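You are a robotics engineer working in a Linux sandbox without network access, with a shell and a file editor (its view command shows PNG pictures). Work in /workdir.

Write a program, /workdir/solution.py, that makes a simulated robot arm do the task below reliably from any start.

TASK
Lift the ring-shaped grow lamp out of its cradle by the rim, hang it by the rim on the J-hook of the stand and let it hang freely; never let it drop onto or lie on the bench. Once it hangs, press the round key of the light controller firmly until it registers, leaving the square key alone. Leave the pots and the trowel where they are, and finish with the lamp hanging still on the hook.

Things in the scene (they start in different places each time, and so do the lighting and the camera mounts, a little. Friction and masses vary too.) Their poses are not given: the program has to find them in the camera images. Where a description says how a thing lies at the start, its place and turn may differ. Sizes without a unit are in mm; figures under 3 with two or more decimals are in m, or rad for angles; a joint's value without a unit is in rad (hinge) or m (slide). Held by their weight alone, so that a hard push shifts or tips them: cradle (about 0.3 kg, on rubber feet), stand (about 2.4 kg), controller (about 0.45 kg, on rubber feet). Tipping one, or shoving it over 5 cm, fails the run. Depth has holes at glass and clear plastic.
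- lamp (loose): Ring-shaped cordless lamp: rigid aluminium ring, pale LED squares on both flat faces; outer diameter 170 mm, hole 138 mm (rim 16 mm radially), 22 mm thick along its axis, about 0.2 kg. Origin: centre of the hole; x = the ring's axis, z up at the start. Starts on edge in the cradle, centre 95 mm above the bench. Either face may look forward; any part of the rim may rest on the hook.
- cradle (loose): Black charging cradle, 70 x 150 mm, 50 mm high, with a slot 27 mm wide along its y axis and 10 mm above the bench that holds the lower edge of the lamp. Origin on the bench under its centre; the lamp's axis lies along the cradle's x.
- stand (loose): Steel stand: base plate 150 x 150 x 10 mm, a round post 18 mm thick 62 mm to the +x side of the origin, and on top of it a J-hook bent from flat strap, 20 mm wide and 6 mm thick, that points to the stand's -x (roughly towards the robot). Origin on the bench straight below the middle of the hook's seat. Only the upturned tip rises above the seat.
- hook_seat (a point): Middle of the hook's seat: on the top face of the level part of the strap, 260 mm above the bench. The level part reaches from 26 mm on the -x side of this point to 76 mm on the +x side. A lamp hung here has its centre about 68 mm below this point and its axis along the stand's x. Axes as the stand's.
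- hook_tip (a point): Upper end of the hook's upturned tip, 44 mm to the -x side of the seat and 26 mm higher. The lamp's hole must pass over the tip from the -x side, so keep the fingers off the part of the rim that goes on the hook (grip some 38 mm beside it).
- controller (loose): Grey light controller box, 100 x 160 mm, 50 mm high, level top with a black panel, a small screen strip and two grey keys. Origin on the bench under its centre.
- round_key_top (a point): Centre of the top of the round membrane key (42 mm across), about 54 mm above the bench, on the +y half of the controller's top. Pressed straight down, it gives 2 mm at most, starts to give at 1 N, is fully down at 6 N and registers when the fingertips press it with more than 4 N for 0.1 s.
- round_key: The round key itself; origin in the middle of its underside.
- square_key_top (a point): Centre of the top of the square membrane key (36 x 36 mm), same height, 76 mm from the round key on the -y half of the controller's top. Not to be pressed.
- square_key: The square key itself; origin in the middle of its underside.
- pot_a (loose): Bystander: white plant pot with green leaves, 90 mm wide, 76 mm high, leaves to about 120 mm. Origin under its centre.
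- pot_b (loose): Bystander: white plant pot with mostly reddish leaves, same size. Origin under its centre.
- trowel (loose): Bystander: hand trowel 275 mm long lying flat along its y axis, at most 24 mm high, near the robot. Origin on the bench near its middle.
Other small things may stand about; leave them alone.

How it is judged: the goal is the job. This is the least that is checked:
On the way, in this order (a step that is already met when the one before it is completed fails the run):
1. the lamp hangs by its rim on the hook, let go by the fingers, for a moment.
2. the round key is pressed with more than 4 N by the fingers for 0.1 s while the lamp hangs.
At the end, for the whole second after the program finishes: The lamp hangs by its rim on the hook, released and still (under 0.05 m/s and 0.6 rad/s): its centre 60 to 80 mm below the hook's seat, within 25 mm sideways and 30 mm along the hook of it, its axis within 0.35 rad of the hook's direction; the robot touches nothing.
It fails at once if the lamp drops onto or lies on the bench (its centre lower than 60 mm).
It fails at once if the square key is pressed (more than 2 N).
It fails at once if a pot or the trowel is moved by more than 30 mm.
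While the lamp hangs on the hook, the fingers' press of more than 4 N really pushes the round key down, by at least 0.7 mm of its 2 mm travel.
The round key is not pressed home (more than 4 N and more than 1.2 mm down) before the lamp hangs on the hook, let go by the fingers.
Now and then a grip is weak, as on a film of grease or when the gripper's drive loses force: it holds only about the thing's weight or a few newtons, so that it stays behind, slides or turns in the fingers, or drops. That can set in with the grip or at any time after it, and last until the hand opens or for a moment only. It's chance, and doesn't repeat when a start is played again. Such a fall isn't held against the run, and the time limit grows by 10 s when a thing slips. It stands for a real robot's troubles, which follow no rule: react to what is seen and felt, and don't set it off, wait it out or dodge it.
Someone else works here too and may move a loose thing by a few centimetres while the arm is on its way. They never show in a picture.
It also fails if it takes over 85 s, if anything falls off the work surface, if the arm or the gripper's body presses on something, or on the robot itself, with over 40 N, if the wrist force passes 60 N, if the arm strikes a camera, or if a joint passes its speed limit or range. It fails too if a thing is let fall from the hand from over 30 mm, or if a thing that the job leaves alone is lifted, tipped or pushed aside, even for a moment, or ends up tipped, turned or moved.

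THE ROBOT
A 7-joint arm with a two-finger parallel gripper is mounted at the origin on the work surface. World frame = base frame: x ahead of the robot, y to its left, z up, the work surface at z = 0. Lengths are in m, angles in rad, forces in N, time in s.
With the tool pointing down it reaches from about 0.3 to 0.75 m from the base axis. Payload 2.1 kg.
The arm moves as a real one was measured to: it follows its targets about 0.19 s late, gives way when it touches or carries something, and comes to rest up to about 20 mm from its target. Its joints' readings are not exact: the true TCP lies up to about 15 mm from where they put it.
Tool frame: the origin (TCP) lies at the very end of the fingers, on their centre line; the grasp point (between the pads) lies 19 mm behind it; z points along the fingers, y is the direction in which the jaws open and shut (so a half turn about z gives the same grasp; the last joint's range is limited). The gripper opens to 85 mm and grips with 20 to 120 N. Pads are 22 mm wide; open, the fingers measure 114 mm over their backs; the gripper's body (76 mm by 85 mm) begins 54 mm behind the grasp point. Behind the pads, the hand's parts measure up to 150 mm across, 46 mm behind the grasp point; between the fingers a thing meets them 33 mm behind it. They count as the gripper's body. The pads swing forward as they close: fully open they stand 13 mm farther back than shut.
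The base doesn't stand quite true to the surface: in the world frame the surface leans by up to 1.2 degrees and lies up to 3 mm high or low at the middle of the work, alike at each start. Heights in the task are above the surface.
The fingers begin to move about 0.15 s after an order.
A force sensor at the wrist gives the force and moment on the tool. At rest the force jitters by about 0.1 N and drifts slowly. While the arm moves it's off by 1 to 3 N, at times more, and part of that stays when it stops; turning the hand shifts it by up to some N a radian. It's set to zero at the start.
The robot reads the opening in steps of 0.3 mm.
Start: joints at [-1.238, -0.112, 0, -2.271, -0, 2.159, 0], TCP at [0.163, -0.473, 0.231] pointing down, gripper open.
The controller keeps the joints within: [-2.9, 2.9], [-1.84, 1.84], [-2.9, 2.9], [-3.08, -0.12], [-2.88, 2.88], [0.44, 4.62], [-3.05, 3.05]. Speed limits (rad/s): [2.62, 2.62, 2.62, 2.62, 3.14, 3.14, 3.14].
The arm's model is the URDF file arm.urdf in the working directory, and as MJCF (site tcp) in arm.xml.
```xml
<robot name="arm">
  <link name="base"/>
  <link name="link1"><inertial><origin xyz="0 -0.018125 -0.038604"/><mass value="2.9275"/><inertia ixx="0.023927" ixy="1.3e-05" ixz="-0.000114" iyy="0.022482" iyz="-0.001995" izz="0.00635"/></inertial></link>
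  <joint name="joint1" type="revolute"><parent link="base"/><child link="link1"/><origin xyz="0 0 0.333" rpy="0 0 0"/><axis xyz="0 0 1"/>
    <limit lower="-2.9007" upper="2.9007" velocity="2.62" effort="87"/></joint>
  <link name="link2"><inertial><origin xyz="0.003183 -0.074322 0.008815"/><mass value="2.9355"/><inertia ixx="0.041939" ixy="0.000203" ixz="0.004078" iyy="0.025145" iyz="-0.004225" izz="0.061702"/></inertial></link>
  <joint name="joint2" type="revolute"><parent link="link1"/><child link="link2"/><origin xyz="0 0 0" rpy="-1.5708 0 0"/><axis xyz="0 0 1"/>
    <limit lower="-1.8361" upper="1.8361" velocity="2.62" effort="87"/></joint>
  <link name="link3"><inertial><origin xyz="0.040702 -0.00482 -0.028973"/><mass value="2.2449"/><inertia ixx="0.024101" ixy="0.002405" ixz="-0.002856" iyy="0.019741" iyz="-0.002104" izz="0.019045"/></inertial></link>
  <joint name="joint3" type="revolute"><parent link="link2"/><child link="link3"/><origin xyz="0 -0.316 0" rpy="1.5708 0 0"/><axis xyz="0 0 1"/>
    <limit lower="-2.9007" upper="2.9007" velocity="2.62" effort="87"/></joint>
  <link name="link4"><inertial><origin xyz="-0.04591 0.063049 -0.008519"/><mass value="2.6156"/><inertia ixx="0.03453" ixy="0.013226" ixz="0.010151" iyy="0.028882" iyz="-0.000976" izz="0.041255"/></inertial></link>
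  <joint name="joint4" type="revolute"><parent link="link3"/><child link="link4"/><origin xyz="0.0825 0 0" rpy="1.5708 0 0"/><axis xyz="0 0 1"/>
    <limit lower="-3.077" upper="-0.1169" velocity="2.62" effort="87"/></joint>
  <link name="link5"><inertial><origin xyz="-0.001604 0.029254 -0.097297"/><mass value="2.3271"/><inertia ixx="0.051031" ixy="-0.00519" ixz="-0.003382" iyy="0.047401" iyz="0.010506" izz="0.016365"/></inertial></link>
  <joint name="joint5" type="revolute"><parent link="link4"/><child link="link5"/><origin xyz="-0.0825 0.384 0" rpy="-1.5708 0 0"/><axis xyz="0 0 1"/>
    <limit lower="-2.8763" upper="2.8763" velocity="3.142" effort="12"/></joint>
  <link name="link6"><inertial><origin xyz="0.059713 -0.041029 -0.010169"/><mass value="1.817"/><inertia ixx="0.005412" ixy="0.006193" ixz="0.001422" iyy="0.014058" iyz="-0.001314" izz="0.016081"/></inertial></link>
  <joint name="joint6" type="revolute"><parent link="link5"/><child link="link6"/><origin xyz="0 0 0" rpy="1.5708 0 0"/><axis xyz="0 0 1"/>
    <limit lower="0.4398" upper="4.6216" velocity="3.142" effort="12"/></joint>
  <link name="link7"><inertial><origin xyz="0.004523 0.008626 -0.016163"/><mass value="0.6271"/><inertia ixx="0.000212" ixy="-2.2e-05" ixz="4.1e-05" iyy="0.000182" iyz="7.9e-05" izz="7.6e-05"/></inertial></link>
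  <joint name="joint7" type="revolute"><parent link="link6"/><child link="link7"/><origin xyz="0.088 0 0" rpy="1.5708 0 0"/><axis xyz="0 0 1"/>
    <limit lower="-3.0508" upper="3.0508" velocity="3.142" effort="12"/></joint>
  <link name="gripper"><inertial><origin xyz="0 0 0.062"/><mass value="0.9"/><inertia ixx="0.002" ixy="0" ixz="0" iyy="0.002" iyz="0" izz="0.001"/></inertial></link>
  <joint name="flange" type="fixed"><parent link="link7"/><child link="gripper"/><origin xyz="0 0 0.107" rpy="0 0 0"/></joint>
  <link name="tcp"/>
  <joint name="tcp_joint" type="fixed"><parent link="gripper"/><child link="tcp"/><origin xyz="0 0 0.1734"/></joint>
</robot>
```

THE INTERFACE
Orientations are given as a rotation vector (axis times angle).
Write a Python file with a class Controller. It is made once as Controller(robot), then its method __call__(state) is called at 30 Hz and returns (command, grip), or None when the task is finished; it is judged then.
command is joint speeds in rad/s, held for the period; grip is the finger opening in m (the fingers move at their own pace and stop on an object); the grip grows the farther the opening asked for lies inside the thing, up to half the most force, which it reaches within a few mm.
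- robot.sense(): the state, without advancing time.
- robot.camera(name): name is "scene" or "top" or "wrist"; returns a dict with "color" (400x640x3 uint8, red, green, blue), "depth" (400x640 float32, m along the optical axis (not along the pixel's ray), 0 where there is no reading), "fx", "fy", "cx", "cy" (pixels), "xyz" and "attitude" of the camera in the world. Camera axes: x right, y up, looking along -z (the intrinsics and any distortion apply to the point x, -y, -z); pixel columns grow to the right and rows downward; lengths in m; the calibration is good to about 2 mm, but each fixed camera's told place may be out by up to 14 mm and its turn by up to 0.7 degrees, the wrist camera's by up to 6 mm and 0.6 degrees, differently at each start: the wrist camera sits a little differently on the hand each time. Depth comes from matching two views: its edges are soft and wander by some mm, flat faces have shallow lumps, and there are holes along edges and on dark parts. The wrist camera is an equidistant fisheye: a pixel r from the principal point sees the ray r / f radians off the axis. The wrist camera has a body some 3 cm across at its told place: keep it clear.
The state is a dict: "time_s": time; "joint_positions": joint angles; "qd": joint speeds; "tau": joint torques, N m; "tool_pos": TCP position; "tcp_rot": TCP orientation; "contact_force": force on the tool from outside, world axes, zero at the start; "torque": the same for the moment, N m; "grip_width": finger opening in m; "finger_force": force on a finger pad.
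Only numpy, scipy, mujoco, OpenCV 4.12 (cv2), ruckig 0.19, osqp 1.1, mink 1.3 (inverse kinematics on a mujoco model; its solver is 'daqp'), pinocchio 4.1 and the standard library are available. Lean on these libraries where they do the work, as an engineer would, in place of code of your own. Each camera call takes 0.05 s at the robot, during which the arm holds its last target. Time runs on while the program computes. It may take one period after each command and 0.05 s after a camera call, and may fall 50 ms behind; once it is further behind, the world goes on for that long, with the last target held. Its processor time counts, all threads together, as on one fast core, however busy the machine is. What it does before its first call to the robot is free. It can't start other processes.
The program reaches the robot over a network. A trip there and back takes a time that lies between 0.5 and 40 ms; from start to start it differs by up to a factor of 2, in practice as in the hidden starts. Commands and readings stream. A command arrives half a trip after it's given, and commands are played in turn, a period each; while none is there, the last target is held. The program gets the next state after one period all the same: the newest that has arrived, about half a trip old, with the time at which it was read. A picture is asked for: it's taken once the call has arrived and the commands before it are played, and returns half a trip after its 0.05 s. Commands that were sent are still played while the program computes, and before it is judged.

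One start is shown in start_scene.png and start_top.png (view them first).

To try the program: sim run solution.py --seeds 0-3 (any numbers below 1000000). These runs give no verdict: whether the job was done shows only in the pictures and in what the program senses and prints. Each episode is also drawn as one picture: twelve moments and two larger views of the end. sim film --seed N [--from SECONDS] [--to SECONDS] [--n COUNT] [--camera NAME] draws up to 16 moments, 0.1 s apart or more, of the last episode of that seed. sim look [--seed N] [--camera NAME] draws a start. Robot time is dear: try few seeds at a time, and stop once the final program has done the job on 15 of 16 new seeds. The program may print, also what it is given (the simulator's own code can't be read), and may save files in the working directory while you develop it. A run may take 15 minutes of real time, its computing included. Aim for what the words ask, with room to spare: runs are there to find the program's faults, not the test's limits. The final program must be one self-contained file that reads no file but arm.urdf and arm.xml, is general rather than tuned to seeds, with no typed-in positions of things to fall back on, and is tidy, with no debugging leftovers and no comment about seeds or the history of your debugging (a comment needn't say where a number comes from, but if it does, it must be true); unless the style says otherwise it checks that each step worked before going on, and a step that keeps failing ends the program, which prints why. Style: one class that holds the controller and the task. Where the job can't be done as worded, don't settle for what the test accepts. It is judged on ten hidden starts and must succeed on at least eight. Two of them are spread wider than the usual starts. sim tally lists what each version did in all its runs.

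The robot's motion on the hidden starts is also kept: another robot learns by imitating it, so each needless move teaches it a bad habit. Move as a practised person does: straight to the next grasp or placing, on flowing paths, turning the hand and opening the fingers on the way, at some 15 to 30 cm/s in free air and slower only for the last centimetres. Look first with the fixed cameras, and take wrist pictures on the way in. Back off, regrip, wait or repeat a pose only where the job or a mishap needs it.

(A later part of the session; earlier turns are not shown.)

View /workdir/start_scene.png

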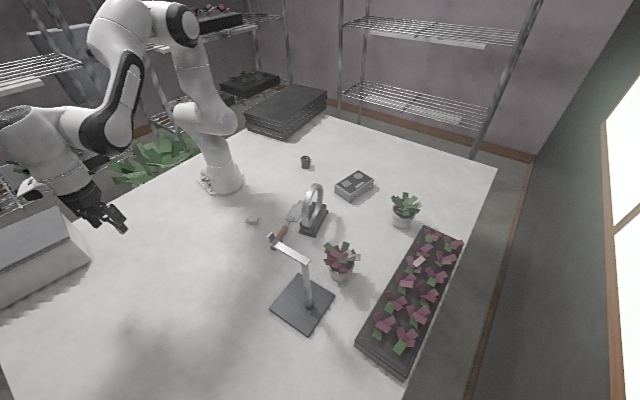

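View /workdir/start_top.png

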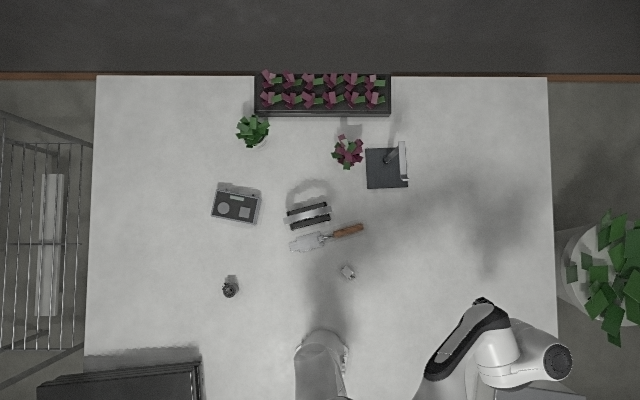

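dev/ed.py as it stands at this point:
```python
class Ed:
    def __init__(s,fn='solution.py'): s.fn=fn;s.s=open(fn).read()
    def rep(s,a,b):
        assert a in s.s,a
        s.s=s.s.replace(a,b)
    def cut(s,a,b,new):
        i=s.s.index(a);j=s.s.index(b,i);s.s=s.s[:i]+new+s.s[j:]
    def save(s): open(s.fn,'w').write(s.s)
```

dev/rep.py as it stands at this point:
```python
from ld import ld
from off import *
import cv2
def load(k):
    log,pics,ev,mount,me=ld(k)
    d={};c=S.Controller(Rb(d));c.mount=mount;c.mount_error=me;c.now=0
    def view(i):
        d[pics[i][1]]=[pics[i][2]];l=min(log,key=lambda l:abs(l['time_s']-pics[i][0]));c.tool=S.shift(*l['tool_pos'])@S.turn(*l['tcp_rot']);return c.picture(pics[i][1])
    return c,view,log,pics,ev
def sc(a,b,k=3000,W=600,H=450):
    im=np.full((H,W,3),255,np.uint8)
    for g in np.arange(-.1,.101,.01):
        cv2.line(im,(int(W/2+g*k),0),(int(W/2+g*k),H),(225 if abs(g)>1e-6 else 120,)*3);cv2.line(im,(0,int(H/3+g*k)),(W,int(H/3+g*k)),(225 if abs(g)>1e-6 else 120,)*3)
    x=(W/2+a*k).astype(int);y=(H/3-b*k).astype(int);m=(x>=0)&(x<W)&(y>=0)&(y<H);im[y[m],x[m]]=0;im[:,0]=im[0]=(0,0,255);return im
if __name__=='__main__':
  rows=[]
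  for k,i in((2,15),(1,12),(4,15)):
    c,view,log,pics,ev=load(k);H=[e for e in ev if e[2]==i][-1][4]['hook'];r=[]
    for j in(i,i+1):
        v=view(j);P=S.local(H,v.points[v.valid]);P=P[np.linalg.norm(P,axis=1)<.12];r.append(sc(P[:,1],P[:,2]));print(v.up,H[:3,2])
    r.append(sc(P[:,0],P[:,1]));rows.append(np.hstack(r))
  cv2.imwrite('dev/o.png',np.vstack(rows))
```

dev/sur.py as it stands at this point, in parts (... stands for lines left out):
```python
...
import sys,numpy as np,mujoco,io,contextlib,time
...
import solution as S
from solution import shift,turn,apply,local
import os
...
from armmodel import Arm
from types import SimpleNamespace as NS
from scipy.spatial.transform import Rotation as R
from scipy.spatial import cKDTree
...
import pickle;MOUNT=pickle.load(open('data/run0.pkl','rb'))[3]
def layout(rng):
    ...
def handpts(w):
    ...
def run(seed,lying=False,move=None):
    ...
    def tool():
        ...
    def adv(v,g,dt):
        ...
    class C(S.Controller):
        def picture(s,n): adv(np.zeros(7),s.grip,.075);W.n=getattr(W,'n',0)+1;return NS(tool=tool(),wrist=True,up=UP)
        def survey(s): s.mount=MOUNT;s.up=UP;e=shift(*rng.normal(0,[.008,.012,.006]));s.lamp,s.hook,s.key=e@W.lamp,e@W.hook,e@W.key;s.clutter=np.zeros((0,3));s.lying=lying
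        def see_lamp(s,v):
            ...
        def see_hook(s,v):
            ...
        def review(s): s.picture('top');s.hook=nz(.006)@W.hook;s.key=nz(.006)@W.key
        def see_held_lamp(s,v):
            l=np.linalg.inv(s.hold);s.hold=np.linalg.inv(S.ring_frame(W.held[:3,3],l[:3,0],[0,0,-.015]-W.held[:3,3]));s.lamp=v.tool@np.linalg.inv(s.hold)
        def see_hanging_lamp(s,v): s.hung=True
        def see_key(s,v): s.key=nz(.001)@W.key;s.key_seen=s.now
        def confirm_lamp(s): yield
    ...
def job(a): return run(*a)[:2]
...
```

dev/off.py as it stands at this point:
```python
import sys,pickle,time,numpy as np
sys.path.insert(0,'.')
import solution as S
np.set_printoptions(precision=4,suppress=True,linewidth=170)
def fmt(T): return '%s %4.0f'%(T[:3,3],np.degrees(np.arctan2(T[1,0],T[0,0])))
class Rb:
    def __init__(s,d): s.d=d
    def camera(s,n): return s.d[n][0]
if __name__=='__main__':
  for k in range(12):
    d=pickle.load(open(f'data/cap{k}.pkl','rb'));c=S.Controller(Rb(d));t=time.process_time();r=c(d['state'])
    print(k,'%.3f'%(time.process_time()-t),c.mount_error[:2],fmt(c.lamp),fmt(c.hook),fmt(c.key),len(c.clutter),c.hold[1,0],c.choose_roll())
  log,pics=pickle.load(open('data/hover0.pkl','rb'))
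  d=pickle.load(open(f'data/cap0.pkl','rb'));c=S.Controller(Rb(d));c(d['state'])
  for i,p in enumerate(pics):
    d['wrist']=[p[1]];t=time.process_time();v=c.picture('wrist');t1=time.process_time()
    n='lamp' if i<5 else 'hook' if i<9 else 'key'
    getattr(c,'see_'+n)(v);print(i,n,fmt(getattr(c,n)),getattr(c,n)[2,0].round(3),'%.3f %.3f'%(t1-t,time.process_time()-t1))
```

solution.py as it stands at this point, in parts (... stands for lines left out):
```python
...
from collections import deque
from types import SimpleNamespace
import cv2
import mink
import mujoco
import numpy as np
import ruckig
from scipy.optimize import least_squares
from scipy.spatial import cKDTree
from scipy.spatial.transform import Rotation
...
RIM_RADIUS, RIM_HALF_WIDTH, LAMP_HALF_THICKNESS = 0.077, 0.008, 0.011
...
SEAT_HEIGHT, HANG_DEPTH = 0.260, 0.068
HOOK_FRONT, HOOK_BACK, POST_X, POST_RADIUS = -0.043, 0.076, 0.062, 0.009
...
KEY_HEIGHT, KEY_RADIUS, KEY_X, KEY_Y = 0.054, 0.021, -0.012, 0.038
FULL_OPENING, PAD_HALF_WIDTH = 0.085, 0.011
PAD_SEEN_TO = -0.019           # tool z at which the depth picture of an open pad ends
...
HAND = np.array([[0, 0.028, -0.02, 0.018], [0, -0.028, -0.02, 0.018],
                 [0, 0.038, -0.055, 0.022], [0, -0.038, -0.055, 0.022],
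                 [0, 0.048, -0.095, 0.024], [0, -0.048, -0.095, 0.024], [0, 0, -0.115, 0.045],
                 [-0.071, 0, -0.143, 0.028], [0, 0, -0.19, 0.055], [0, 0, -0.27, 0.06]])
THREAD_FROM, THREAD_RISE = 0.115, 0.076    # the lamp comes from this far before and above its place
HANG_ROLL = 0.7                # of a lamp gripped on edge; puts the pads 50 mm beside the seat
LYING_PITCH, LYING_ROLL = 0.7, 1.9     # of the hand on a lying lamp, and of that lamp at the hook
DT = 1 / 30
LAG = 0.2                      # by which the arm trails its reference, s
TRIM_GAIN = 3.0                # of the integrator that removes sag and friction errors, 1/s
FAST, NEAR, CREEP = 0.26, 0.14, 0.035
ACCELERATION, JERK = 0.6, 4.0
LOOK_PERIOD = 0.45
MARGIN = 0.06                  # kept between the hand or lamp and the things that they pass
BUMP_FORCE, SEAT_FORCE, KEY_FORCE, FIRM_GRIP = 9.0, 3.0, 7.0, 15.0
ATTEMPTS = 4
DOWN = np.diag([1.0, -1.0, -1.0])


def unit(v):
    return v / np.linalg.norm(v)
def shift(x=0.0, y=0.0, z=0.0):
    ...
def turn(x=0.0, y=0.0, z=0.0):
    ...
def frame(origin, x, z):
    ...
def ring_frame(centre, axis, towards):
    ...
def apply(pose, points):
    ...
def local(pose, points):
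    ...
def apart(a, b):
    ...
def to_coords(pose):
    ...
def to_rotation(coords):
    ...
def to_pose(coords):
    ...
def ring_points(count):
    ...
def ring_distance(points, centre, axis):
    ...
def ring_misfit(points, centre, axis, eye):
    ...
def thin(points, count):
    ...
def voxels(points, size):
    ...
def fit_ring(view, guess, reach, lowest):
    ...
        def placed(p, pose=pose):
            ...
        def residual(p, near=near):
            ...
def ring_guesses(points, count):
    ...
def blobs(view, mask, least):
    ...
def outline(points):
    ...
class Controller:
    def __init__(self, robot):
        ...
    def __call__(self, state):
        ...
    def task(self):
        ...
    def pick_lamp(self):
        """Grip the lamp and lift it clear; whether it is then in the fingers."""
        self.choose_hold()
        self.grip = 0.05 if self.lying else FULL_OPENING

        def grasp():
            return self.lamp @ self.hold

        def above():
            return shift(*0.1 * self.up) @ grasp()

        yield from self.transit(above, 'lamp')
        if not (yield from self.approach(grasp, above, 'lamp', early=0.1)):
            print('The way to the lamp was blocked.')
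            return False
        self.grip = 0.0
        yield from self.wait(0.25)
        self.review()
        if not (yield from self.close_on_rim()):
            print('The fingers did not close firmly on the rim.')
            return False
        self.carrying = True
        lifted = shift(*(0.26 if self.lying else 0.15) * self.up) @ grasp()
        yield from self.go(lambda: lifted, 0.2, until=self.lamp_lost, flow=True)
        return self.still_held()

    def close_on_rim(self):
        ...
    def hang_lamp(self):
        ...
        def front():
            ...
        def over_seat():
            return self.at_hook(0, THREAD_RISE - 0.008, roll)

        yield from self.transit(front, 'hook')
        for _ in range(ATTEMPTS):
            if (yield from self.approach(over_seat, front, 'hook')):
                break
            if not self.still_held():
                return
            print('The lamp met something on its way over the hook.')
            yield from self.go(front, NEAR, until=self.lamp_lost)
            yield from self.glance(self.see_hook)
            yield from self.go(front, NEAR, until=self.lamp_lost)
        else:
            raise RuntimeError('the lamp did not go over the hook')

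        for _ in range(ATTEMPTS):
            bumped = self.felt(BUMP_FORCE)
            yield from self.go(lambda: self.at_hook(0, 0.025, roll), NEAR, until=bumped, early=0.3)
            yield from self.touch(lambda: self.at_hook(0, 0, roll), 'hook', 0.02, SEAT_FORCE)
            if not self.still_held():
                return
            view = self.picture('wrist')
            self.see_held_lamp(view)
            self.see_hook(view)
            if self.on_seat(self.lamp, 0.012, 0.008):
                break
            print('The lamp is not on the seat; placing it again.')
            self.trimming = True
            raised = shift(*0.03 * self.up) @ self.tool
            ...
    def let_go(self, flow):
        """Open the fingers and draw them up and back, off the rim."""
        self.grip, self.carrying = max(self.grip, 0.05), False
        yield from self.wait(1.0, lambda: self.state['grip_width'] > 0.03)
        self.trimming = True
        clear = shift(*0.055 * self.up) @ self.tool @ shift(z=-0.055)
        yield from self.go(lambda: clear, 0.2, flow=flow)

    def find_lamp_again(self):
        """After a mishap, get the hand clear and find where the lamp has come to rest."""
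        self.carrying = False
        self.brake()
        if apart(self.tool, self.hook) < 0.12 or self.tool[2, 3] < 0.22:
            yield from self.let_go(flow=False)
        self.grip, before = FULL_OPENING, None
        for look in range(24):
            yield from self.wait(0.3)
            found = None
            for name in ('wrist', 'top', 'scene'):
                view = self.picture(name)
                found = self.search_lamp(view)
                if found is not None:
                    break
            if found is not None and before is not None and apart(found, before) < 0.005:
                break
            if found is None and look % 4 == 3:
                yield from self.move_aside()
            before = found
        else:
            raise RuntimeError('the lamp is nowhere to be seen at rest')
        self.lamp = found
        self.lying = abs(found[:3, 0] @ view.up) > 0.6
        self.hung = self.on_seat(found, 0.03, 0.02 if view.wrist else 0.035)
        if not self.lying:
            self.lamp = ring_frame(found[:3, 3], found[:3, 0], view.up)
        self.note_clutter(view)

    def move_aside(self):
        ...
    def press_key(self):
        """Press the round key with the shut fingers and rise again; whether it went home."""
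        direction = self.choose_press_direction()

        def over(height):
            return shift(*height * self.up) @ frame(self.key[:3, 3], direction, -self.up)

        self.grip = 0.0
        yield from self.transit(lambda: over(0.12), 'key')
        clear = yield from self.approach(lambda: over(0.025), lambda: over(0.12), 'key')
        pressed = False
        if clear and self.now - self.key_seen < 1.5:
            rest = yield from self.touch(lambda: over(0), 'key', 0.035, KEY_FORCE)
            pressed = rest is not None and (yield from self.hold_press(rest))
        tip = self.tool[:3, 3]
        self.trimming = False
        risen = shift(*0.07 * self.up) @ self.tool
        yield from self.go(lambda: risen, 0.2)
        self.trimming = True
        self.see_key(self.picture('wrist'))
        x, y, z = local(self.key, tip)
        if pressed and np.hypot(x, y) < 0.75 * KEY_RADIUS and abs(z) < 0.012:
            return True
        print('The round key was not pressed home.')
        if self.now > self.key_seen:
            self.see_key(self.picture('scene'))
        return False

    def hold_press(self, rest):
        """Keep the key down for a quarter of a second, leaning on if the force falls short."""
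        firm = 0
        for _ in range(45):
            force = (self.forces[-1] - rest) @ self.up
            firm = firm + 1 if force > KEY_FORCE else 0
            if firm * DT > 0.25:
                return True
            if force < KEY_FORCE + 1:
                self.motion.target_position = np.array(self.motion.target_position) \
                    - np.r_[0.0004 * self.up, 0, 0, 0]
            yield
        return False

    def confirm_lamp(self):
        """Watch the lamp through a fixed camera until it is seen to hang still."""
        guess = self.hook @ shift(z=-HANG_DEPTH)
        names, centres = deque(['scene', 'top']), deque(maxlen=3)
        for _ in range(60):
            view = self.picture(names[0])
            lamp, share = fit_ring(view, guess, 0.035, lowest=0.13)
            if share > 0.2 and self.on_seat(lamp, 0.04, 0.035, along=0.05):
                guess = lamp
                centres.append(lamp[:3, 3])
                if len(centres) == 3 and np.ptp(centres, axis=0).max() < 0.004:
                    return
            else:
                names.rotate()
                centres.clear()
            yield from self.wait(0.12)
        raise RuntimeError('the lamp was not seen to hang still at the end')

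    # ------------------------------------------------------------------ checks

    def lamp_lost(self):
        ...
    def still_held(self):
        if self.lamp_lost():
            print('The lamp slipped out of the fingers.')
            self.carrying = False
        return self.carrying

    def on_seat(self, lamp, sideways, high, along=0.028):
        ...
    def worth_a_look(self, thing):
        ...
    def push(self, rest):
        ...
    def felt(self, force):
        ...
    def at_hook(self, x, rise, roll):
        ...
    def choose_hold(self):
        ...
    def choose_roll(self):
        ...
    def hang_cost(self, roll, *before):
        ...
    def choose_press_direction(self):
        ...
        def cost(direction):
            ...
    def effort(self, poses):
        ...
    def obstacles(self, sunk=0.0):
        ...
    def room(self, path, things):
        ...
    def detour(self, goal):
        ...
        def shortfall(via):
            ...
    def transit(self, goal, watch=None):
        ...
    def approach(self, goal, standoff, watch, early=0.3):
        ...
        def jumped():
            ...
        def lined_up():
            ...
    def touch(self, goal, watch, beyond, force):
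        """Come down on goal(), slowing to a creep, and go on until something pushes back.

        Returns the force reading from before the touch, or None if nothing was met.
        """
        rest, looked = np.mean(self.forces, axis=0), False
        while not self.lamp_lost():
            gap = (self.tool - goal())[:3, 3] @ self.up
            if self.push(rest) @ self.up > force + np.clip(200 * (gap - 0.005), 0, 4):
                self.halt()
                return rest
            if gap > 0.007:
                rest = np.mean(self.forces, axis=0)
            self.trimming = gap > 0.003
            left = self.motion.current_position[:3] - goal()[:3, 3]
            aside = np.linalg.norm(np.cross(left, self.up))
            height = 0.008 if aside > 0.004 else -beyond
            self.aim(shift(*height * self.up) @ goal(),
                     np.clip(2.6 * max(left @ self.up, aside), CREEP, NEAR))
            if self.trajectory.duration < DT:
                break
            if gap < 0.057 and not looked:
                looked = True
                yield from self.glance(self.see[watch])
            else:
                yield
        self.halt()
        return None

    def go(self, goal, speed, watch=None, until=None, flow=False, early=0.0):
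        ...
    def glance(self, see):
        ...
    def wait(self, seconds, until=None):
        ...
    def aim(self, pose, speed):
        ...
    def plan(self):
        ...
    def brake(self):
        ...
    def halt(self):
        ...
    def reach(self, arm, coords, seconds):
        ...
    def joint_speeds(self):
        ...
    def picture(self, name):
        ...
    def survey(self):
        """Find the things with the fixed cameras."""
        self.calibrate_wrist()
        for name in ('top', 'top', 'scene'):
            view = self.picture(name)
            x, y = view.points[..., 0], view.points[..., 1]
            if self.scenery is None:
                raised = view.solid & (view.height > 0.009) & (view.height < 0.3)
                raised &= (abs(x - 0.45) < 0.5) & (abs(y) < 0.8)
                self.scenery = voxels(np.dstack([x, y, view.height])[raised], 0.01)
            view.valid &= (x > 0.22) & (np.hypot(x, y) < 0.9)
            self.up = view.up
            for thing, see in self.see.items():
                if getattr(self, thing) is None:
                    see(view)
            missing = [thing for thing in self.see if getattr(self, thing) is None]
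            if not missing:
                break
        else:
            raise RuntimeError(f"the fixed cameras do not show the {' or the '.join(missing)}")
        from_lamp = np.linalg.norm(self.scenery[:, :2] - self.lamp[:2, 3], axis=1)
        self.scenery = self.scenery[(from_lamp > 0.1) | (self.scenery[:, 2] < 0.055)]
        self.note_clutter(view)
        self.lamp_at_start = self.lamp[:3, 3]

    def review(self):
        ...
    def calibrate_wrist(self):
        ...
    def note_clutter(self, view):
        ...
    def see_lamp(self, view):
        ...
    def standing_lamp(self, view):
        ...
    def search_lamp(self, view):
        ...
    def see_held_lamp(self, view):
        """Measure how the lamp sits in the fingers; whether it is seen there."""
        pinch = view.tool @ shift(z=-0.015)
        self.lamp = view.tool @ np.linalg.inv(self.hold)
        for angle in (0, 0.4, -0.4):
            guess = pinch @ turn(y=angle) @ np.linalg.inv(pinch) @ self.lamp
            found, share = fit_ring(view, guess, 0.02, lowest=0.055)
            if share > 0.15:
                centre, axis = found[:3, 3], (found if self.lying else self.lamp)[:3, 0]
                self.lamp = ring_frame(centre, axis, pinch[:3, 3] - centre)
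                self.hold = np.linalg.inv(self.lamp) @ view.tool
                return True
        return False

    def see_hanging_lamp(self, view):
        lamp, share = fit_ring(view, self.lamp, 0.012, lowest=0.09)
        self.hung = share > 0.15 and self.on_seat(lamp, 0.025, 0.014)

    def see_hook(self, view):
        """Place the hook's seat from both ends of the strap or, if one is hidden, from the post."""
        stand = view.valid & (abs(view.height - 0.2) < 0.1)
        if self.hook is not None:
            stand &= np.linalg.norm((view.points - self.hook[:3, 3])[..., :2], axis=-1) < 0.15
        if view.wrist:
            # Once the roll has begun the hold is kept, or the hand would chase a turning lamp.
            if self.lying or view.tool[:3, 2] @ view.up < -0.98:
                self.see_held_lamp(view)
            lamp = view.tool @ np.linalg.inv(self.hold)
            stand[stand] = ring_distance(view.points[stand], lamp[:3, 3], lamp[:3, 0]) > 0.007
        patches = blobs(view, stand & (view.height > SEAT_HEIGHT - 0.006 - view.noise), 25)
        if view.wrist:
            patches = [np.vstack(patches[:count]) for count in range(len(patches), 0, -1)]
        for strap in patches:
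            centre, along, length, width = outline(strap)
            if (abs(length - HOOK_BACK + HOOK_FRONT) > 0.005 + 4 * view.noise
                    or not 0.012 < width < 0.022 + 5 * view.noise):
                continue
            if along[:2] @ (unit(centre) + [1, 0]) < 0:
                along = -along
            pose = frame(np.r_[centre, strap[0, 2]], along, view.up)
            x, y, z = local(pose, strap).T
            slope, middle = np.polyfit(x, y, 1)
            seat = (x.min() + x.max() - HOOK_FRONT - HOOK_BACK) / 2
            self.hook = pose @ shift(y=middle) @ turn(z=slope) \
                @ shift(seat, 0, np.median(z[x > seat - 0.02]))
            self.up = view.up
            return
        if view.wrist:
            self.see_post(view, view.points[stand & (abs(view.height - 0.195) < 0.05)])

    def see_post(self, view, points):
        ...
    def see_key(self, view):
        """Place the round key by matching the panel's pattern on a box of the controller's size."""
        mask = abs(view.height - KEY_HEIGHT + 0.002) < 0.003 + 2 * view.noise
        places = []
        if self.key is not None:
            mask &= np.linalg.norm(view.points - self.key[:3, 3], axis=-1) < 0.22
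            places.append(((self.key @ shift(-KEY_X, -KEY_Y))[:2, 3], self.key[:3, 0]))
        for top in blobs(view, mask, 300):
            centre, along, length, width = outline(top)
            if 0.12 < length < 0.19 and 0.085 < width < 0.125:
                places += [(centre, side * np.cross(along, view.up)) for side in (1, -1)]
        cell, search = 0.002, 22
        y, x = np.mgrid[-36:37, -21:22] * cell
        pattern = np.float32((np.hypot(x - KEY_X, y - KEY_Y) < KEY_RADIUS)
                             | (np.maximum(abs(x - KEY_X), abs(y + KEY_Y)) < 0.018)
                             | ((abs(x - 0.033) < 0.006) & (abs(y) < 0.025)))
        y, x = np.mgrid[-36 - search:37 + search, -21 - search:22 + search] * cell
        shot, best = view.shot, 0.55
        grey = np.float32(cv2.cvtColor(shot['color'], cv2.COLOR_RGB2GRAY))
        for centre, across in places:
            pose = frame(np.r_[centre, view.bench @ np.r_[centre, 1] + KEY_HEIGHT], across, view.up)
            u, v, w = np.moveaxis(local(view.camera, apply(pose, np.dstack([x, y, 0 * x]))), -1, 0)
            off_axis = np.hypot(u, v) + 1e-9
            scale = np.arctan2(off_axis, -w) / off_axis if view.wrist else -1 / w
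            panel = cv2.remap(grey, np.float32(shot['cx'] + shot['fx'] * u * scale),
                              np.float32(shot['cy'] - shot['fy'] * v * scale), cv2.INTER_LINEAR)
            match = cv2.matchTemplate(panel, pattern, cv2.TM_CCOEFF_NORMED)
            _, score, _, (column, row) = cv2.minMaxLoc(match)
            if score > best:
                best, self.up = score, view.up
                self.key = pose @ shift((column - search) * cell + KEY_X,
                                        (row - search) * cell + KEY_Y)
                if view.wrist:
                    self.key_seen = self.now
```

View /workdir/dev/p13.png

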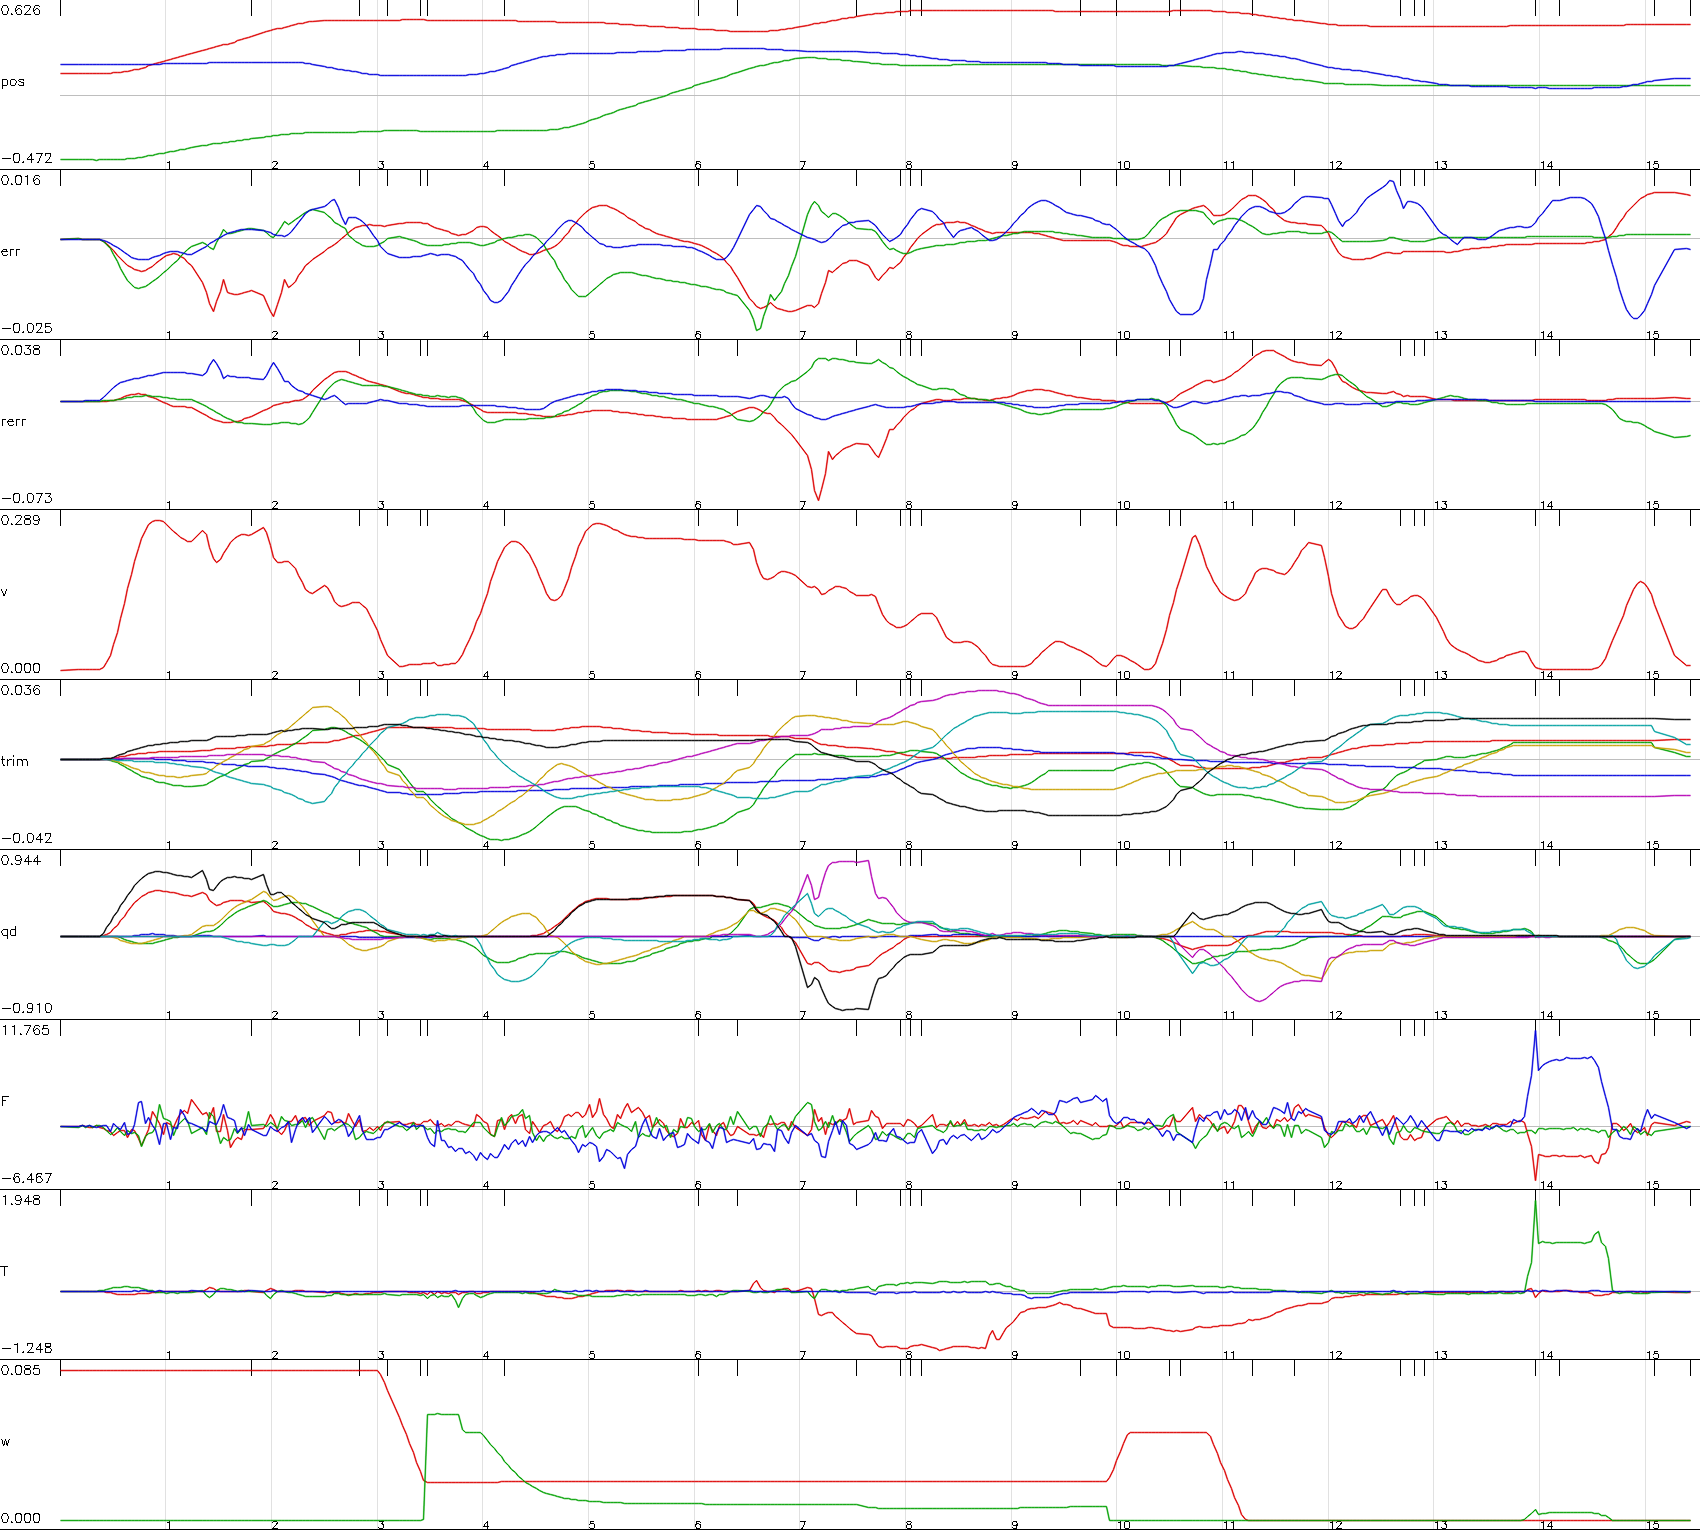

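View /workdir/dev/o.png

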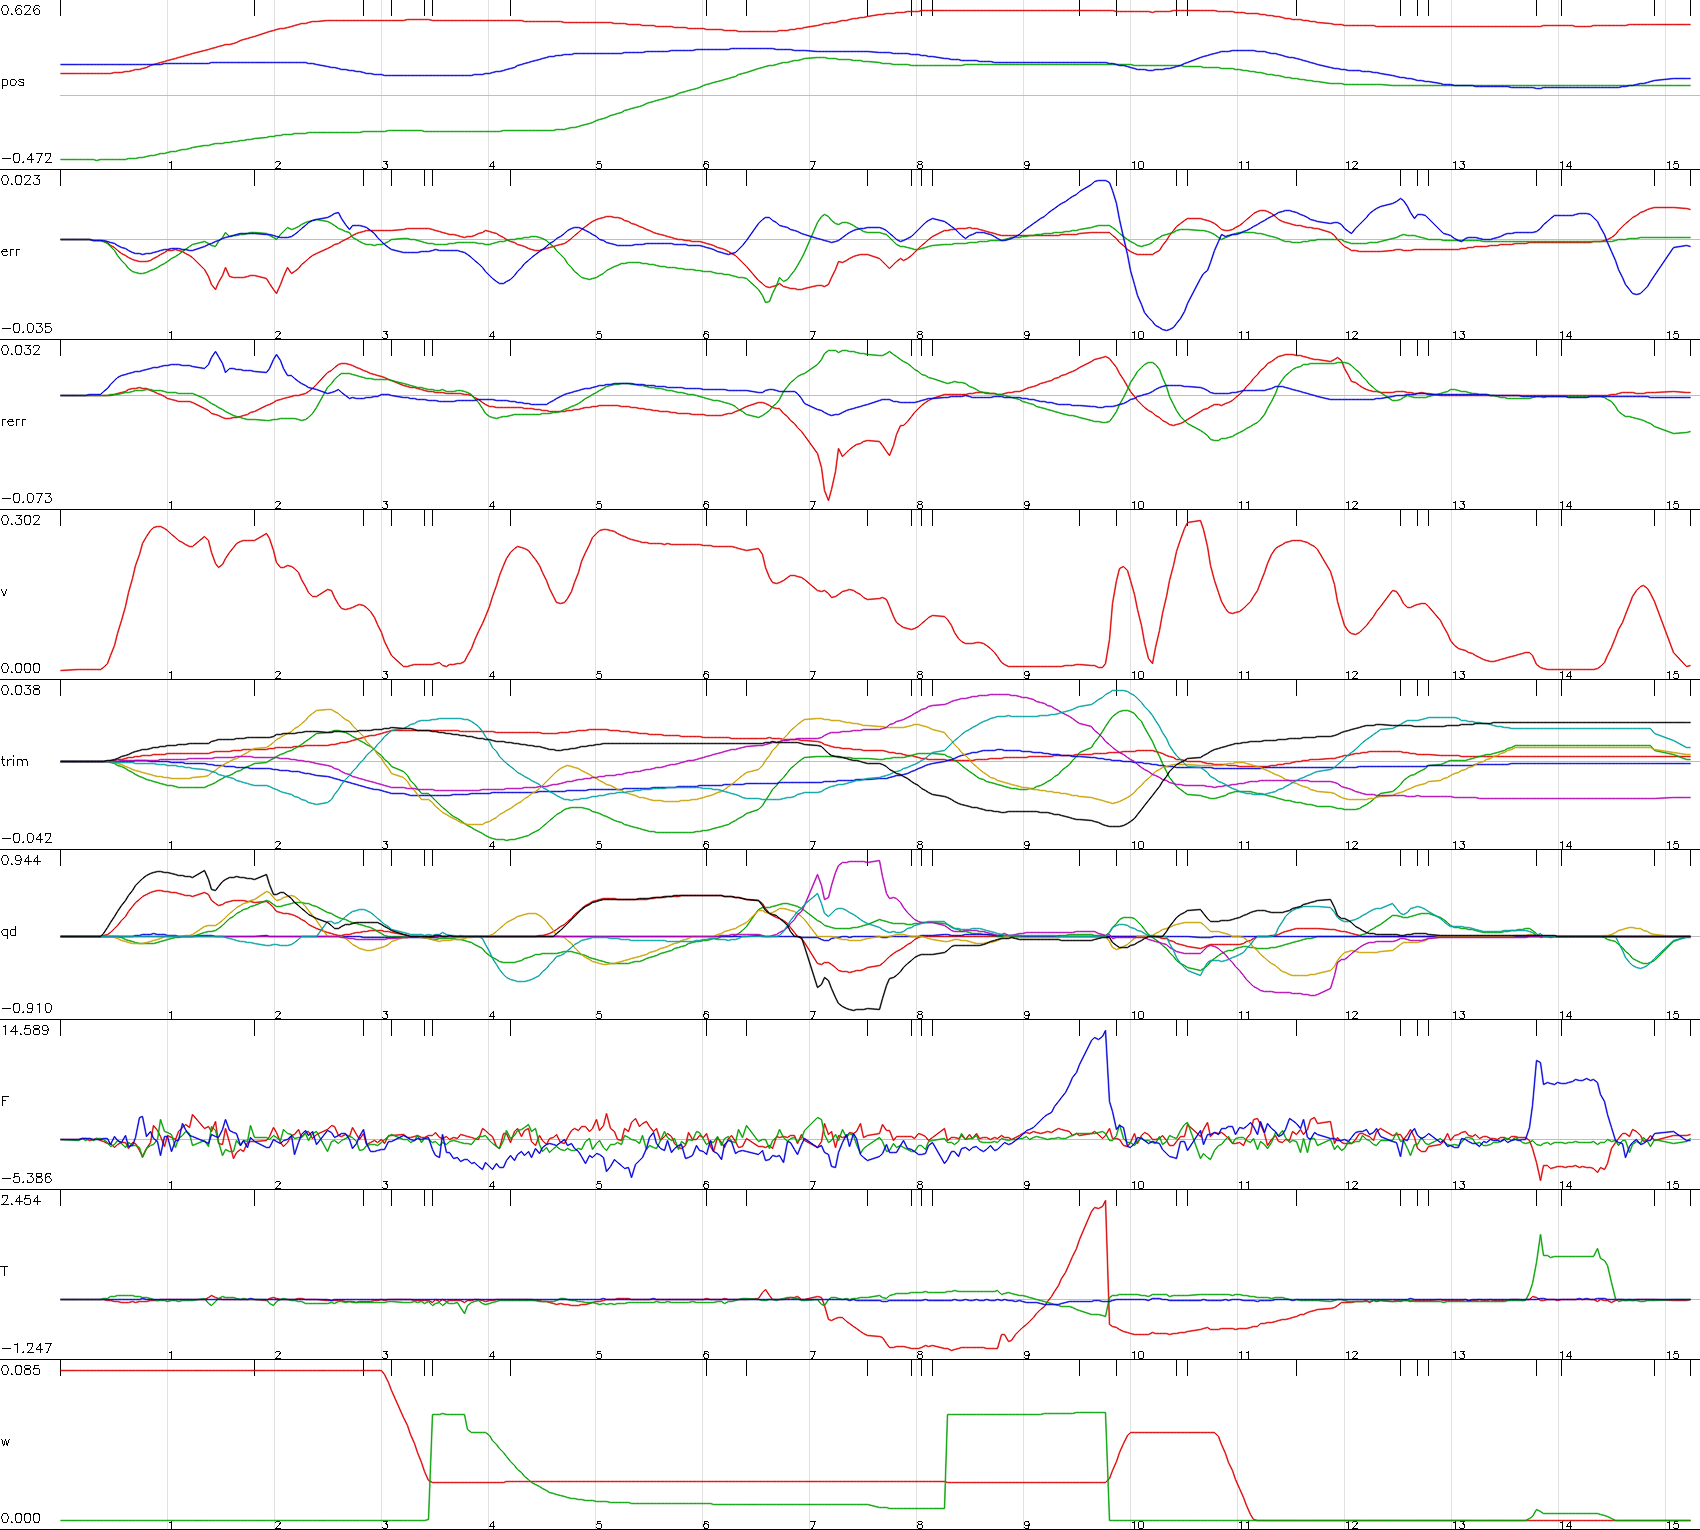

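```bash
cd /workdir/dev; python - <<'E'
from ed import Ed
e=Ed('../solution.py')
e.rep("force + np.clip(200 * (gap - 0.005), 0, 4)","force + np.clip(100 * (gap - 0.01), 0, 2.5)")
e.rep("if gap > 0.007:","if gap > 0.035:")
e.rep("self.trimming = gap > 0.003","self.trimming = gap > 0.003 and self.push(rest) @ self.up < 2")
e.rep("9.0, 3.0, 7.0, 15.0","9.0, 3.5, 7.0, 15.0")
e.rep("'hook', 0.02, SEAT_FORCE","'hook', 0.011, SEAT_FORCE")
e.rep("self.on_seat(self.lamp, 0.012, 0.008)","self.on_seat(self.lamp, 0.016, 0.007)")
e.rep("raised = shift(*0.03 * self.up)","raised = shift(*0.055 * self.up)")
e.rep("""        yield from self.wait(1.0, lambda: self.state['grip_width'] > 0.03)
""","""        self.aim(self.tool, NEAR)
        yield from self.wait(1.5, lambda: self.state['grip_width'] > 0.028)
        if self.state['grip_width'] <= 0.028:
            raise RuntimeError('the fingers do not open')
""")
e.rep("(0.26 if self.lying else 0.15)","0.15")
e.rep("""        if apart(self.tool, self.hook) < 0.12 or self.tool[2, 3] < 0.22:
            yield from self.let_go(flow=False)
        self.grip, before = FULL_OPENING, None
""","""        self.grip, before = 0.05 if self.lying else FULL_OPENING, None
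        if apart(self.tool, self.hook) < 0.13:
            yield from self.let_go(flow=False)
        elif self.motion.target_position[2] < 0.25:
            risen = to_pose(np.array(self.motion.target_position))
            risen[2, 3] = 0.25
            yield from self.go(lambda: risen, 0.2, early=0.2)
""")
e.rep("""        self.carrying = False
        self.brake()""","""        self.carrying, self.trimming = False, True
        self.brake()""")
e.rep("""        self.hung = self.on_seat(found, 0.03, 0.02 if view.wrist else 0.035)
""","""        self.hung = self.on_seat(found, 0.03, 0.02, along=0.03 if view.wrist else 0.045)
        if not self.hung and found[2, 3] > 0.16 and apart(found, self.hook) < 0.12:
            raise RuntimeError('the lamp is caught on the stand, off the seat')
""")
e.rep("view.valid &= (x > 0.22) & (np.hypot(x, y) < 0.9)","view.valid &= (x > 0.15) & (np.hypot(x, y) < 0.9)")
e.rep("or not 0.012 < width < 0.022 + 5 * view.noise","or abs(width - 0.02) > 0.001 + 5 * view.noise")
e.rep("""        for top in blobs(view, mask, 300):""","""        for top in blobs(view, mask & (cv2.medianBlur(np.uint8(mask), 5) > 0), 300):""")
e.cut("    def confirm_lamp","    # ---",'''    def confirm_lamp(self):
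        """Watch the lamp through a fixed camera until it is seen to hang still."""
        for name in ('scene', 'top'):
            lamp, centres = self.hook @ shift(z=-HANG_DEPTH), deque(maxlen=3)
            for _ in range(60):
                lamp, share = fit_ring(self.picture(name), lamp, 0.035, lowest=0.13)
                if share < 0.2 or not self.on_seat(lamp, 0.05, 0.03, along=0.055):
                    break
                centres.append(lamp[:3, 3])
                if len(centres) == 3 and np.ptp(centres, axis=0).max() < 0.004:
                    return
                yield from self.wait(0.12)
        raise RuntimeError('the lamp was not seen to hang still at the end')

''')
e.rep('''"""Measure how the lamp sits in the fingers; whether it is seen there."""''','''"""Measure how the lamp sits in the fingers."""''')
e.rep("""                return True
        return False

    def see_hanging""","""                return

    def see_hanging""")
e.save()
e=Ed('sur.py');e.rep("def see_held_lamp(s,v):","def see_held_lamp(s,v):\n            if W.held is None: return");e.rep("lim=np","q6=q[:,5].min(),limj=np.minimum(q-rg[:,0],rg[:,1]-q).min(0).argmin()+1,lim=np");e.save()
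E
cd ..; cat > dev/d3.py <<'E'
from rep import *
import glob
sc_=[];mm=cv2.minMaxLoc
def spy(m):
    r=mm(m);sc_.append(round(r[1],2));return r
cv2.minMaxLoc=spy
for k in range(12):
    d=pickle.load(open(f'data/cap{k}.pkl','rb'));o=[]
    for cam in('top','scene'):
        c=S.Controller(Rb(dict(d,top=d[cam])));sc_.clear()
        if cam=='scene':
            c.robot=Rb(d);p=c.picture;c.picture=lambda n:p('scene' if n=='top' else n)
        r=c(d['state']);o.append([None if x is None else x[:3,3] for x in(c.lamp,c.hook,c.key)]+[list(sc_)])
    print(k,[None if b is None else round(float(np.linalg.norm(a-b))*1e3) for a,b in zip(o[0][:3],o[1][:3])],o[0][3],o[1][3])
mx=[]
for k in (1,2,3,4,6,7,8,9,10,13):
    c,view,log,pics,ev=load(k);o=[]
    for e0,e in zip(ev,ev[1:]):
        if e[1]=='see_key' and pics[e[2]][1]=='wrist':
            c.key=e0[4]['key'];sc_.clear();c.see_key(view(e[2]));o.append(list(sc_))
    F=np.array([l['contact_force'] for l in log]);m=0
    for i,l in enumerate(log):
        a=lambda l:any(p.startswith('approach') for p in l['ph'])
        if a(l):
            if not a(log[i-1]): rest=F[i-7:i+1].mean(0)
            m=max(m,np.linalg.norm(F[i-1:i+1].mean(0)-rest))
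    print(k,'bump %.1f'%m,o)
E
python dev/d3.py; export OMP_NUM_THREADS=1; python dev/sur.py 100 | cut -c1-120;  python dev/sur.py 60 1 | cut -c1-120
```

```text
0 [12, 19, 12] [0.89, 0.33] [0.69, 0.32]
Stopped: the fixed cameras do not show the hook.
1 [25, None, 33] [0.86, 0.29] [0.65, 0.31]
Stopped: the fixed cameras do not show the lamp.
2 [None, 7, 8] [0.91, 0.33] [0.76, 0.27]
Stopped: the fixed cameras do not show the lamp or the hook.
3 [None, None, 16] [0.84, 0.45] [0.88, 0.26]
Stopped: the fixed cameras do not show the hook.
4 [10, None, 9] [0.91, 0.56] [0.8, 0.35]
Stopped: the fixed cameras do not show the lamp or the hook.
5 [None, None, 6] [0.85, 0.24] [0.71, 0.15]
Stopped: the fixed cameras do not show the key.
6 [16, 7, None] [0.88, 0.45] []
Stopped: the fixed cameras do not show the lamp.
7 [None, 31, 25] [0.92, 0.35] [0.63, 0.34]
8 [9, 11, 8] [0.88, 0.33] [0.77, 0.25]
Stopped: the fixed cameras do not show the hook.
9 [12, None, 12] [0.91, 0.4] [0.85, 0.33]
Stopped: the fixed cameras do not show the hook.
10 [8, None, 11] [0.86, 0.24] [0.75, 0.18]
11 [9, 6, 10] [0.88, 0.32] [0.74, 0.32]
1 bump 3.2 [[0.15], [0.31], [0.35, 0.38, 0.2], [0.77, 0.8, 0.51], [0.79, 0.79, 0.5]]
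2 bump 3.6 [[0.77, 0.82, 0.21], [0.83, 0.83, 0.2], [0.83, 0.85, 0.23], [0.83, 0.79, 0.24], [0.73, 0.75, 0.31]]
3 bump 3.8 [[0.0], [0.23], [0.59, 0.61, 0.38], [0.8, 0.8, 0.23], [0.82, 0.84, 0.22], [0.83, 0.8, 0.22], [0.79, 0.76, 0.26]]
4 bump 3.8 [[0.0], [0.19], [0.68, 0.84, 0.34], [0.81, 0.79, 0.31], [0.83, 0.84, 0.33], [0.8, 0.81, 0.35], [0.73, 0.73, 0.27]]
6 bump 4.5 [[0.64, 0.68, 0.42], [0.81, 0.82, 0.44], [0.69, 0.71, 0.34], [0.81, 0.77, 0.28]]
7 bump 4.6 [[0.76, 0.76, 0.2], [0.81, 0.82, 0.21], [0.85, 0.82, 0.21], [0.84, 0.87, 0.23], [0.78, 0.82, 0.35], [0.67, 0.67, 0.29], [0.75, 0.71, 0.3]]
8 bump 3.5 [[0.32, 0.34, 0.18], [0.79, 0.82, 0.31], [0.5, 0.51, 0.21], [0.53, 0.53, 0.22]]
9 bump 4.2 [[0.36], [0.83, 0.91, 0.29], [0.57, 0.56, 0.23], [0.8, 0.82, 0.26]]
10 bump 3.5 [[0.7, 0.71, 0.22], [0.82, 0.79, 0.28], [0.8, 0.79, 0.36], [0.42, 0.43, 0.14], [0.68, 0.68, 0.28]]
13 bump 3.5 [[0.37, 0.38, 0.24], [0.74, 0.79, 0.31], [0.47, 0.47, 0.21], [0.51, 0.51, 0.22]]
    T [13.067 13.729 15.412 17.8   19.208] argmin [70 15 55] argmax [75 49 28]
    n [11. 12. 14. 16. 18.] argmin [10 32 83] argmax [64 40 69]
   hs [ 8.453 10.816 14.795 19.372 20.719] argmin [13 32 29] argmax [59 10 75]
   ls [118.493 188.033 203.004 211.433 214.435] argmin [25 27 26] argmax [22 39 70]
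   hl [17.354 20.142 25.661 31.739 33.588] argmin [23 25 15] argmax [95 48 26]
   q6 [1.206 1.457 1.843 1.949 1.961] argmin [81 27 64] argmax [90  4 97]
 limj [4. 4. 4. 7. 7.] argmin [0 1 2] argmax [86 88 93]
  lim [0.08  0.147 0.43  0.734 0.806] argmin [17  6 85] argmax [23  0 56]
   qd [0.887 0.91  1.17  1.794 1.942] argmin [59 22 73] argmax [97 13 70]
   ik [0.001 0.003 0.025 0.442 1.993] argmin [ 1 50 59] argmax [13 86  6]
    g [2.222 2.635 4.299 5.401 6.369] argmin [70 55 56] argmax [63 57 51]
    h [1.042 1.39  2.773 5.473 7.551] argmin [20 12 11] argmax [ 0 74 89]
    k [0.242 0.696 1.895 3.194 4.304] argmin [27 57 21] argmax [45 41 30]
   kf [ 8.13   8.396  9.039 11.047 11.824] argmin [18 51 19] argmax [46 14 57]
   vh [28.275 32.146 39.624 54.898 61.176] argmin [69 90 64] argmax [42  1 57]
   vk [34.039 35.711 41.391 48.762 50.944] argmin [70 79 93] argmax [47 73 69]
  dev [0.593 0.92  2.596 5.351 6.126] argmin [ 9 24 85] argmax [13 79 12]
   gy [0.01  0.292 2.006 4.106 5.091] argmin [24 33 50] argmax [57 78 92]
   gz [-4.945 -4.064 -2.451  0.873  2.095] argmin [63 11 39] argmax [24 80 59]
stall [0.    0.    0.    0.233 0.4  ] argmin [0 1 2] argmax [65 43 83]
 vmax [0.264 0.28  0.296 0.32  0.345] argmin [ 0 32 83] argmax [ 7 70 79]
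  low [ 99.721  99.95  100.683 101.132 101.236] argmin [45 33 13] argmax [51 19 64]
  cpu [ 5.01   5.346 11.387 27.521 40.55 ] argmin [91  2 11] argmax [26 25 27]
 cpu0 [0.012 0.013 0.019 0.027 0.042] argmin [88 96 57] argmax [10 26 70]
    T [13.8   14.213 16.346 18.334 19.2  ] argmin [55 40 58] argmax [28 19 10]
    n [12.   12.95 15.   18.   19.  ] argmin [17 35 45] argmax [26 15 23]
   hs [ 1.517 23.878 31.064 37.764 41.104] argmin [26 27  8] argmax [ 5 25 22]
   ls [ 95.758 173.646 206.699 219.461 229.041] argmin [25 27 26] argmax [ 5 33 21]
   hl [13.984 16.84  26.307 34.657 49.586] argmin [58 33 27] argmax [50 42 22]
   q6 [0.929 1.304 1.933 2.14  2.159] argmin [ 5 33 22] argmax [13 57 50]
 limj [2. 2. 4. 4. 7.] argmin [ 5 11 21] argmax [25 17 59]
  lim [0.047 0.065 0.122 0.584 0.699] argmin [40 38 25] argmax [24 45  0]
   qd [0.924 1.067 1.837 2.07  2.139] argmin [24 41 47] argmax [ 8 39 49]
   ik [ 0.003  0.008  3.107 25.129 39.758] argmin [41 54 47] argmax [ 5 52 22]
    g [2.98  3.396 5.824 7.756 8.978] argmin [11 24 12] argmax [50 27  9]
    h [1.386 2.109 3.889 6.398 8.802] argmin [56 28 36] argmax [25 49  5]
    k [ 0.135  0.326  1.534  4.592 15.147] argmin [26 46 14] argmax [22 40 17]
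   kf [ 7.791  8.437  9.019 10.894 11.156] argmin [49 11 26] argmax [15  1  3]
   vh [16.322 31.162 39.161 48.035 52.721] argmin [25 40 57] argmax [16 12 30]
   vk [32.032 34.936 40.804 48.888 55.303] argmin [19 44 55] argmax [17 58 57]
  dev [9000. 9000. 9000. 9000. 9000.] argmin [0 1 2] argmax [59 58 57]
   gy [0.001 0.199 1.353 3.781 4.461] argmin [ 0 54 33] argmax [40  1 25]
   gz [-7.328 -6.966 -3.883 -0.847  0.742] argmin [27 53  9] argmax [ 5 50 13]
stall [0.    0.    0.067 0.368 0.467] argmin [ 7  5 14] argmax [41 27 22]
 vmax [0.263 0.276 0.295 0.339 0.354] argmin [39 36 29] argmax [52 17 11]
  low [44.638 45.345 47.984 50.898 52.427] argmin [47  9 48] argmax [ 5 23 56]
  cpu [ 4.642  6.006 13.728 24.009 30.537] argmin [38  7 36] argmax [10 22 47]
 cpu0 [0.066 0.068 0.086 0.145 0.16 ] argmin [53 57 56] argmax [ 4 18 39]
```

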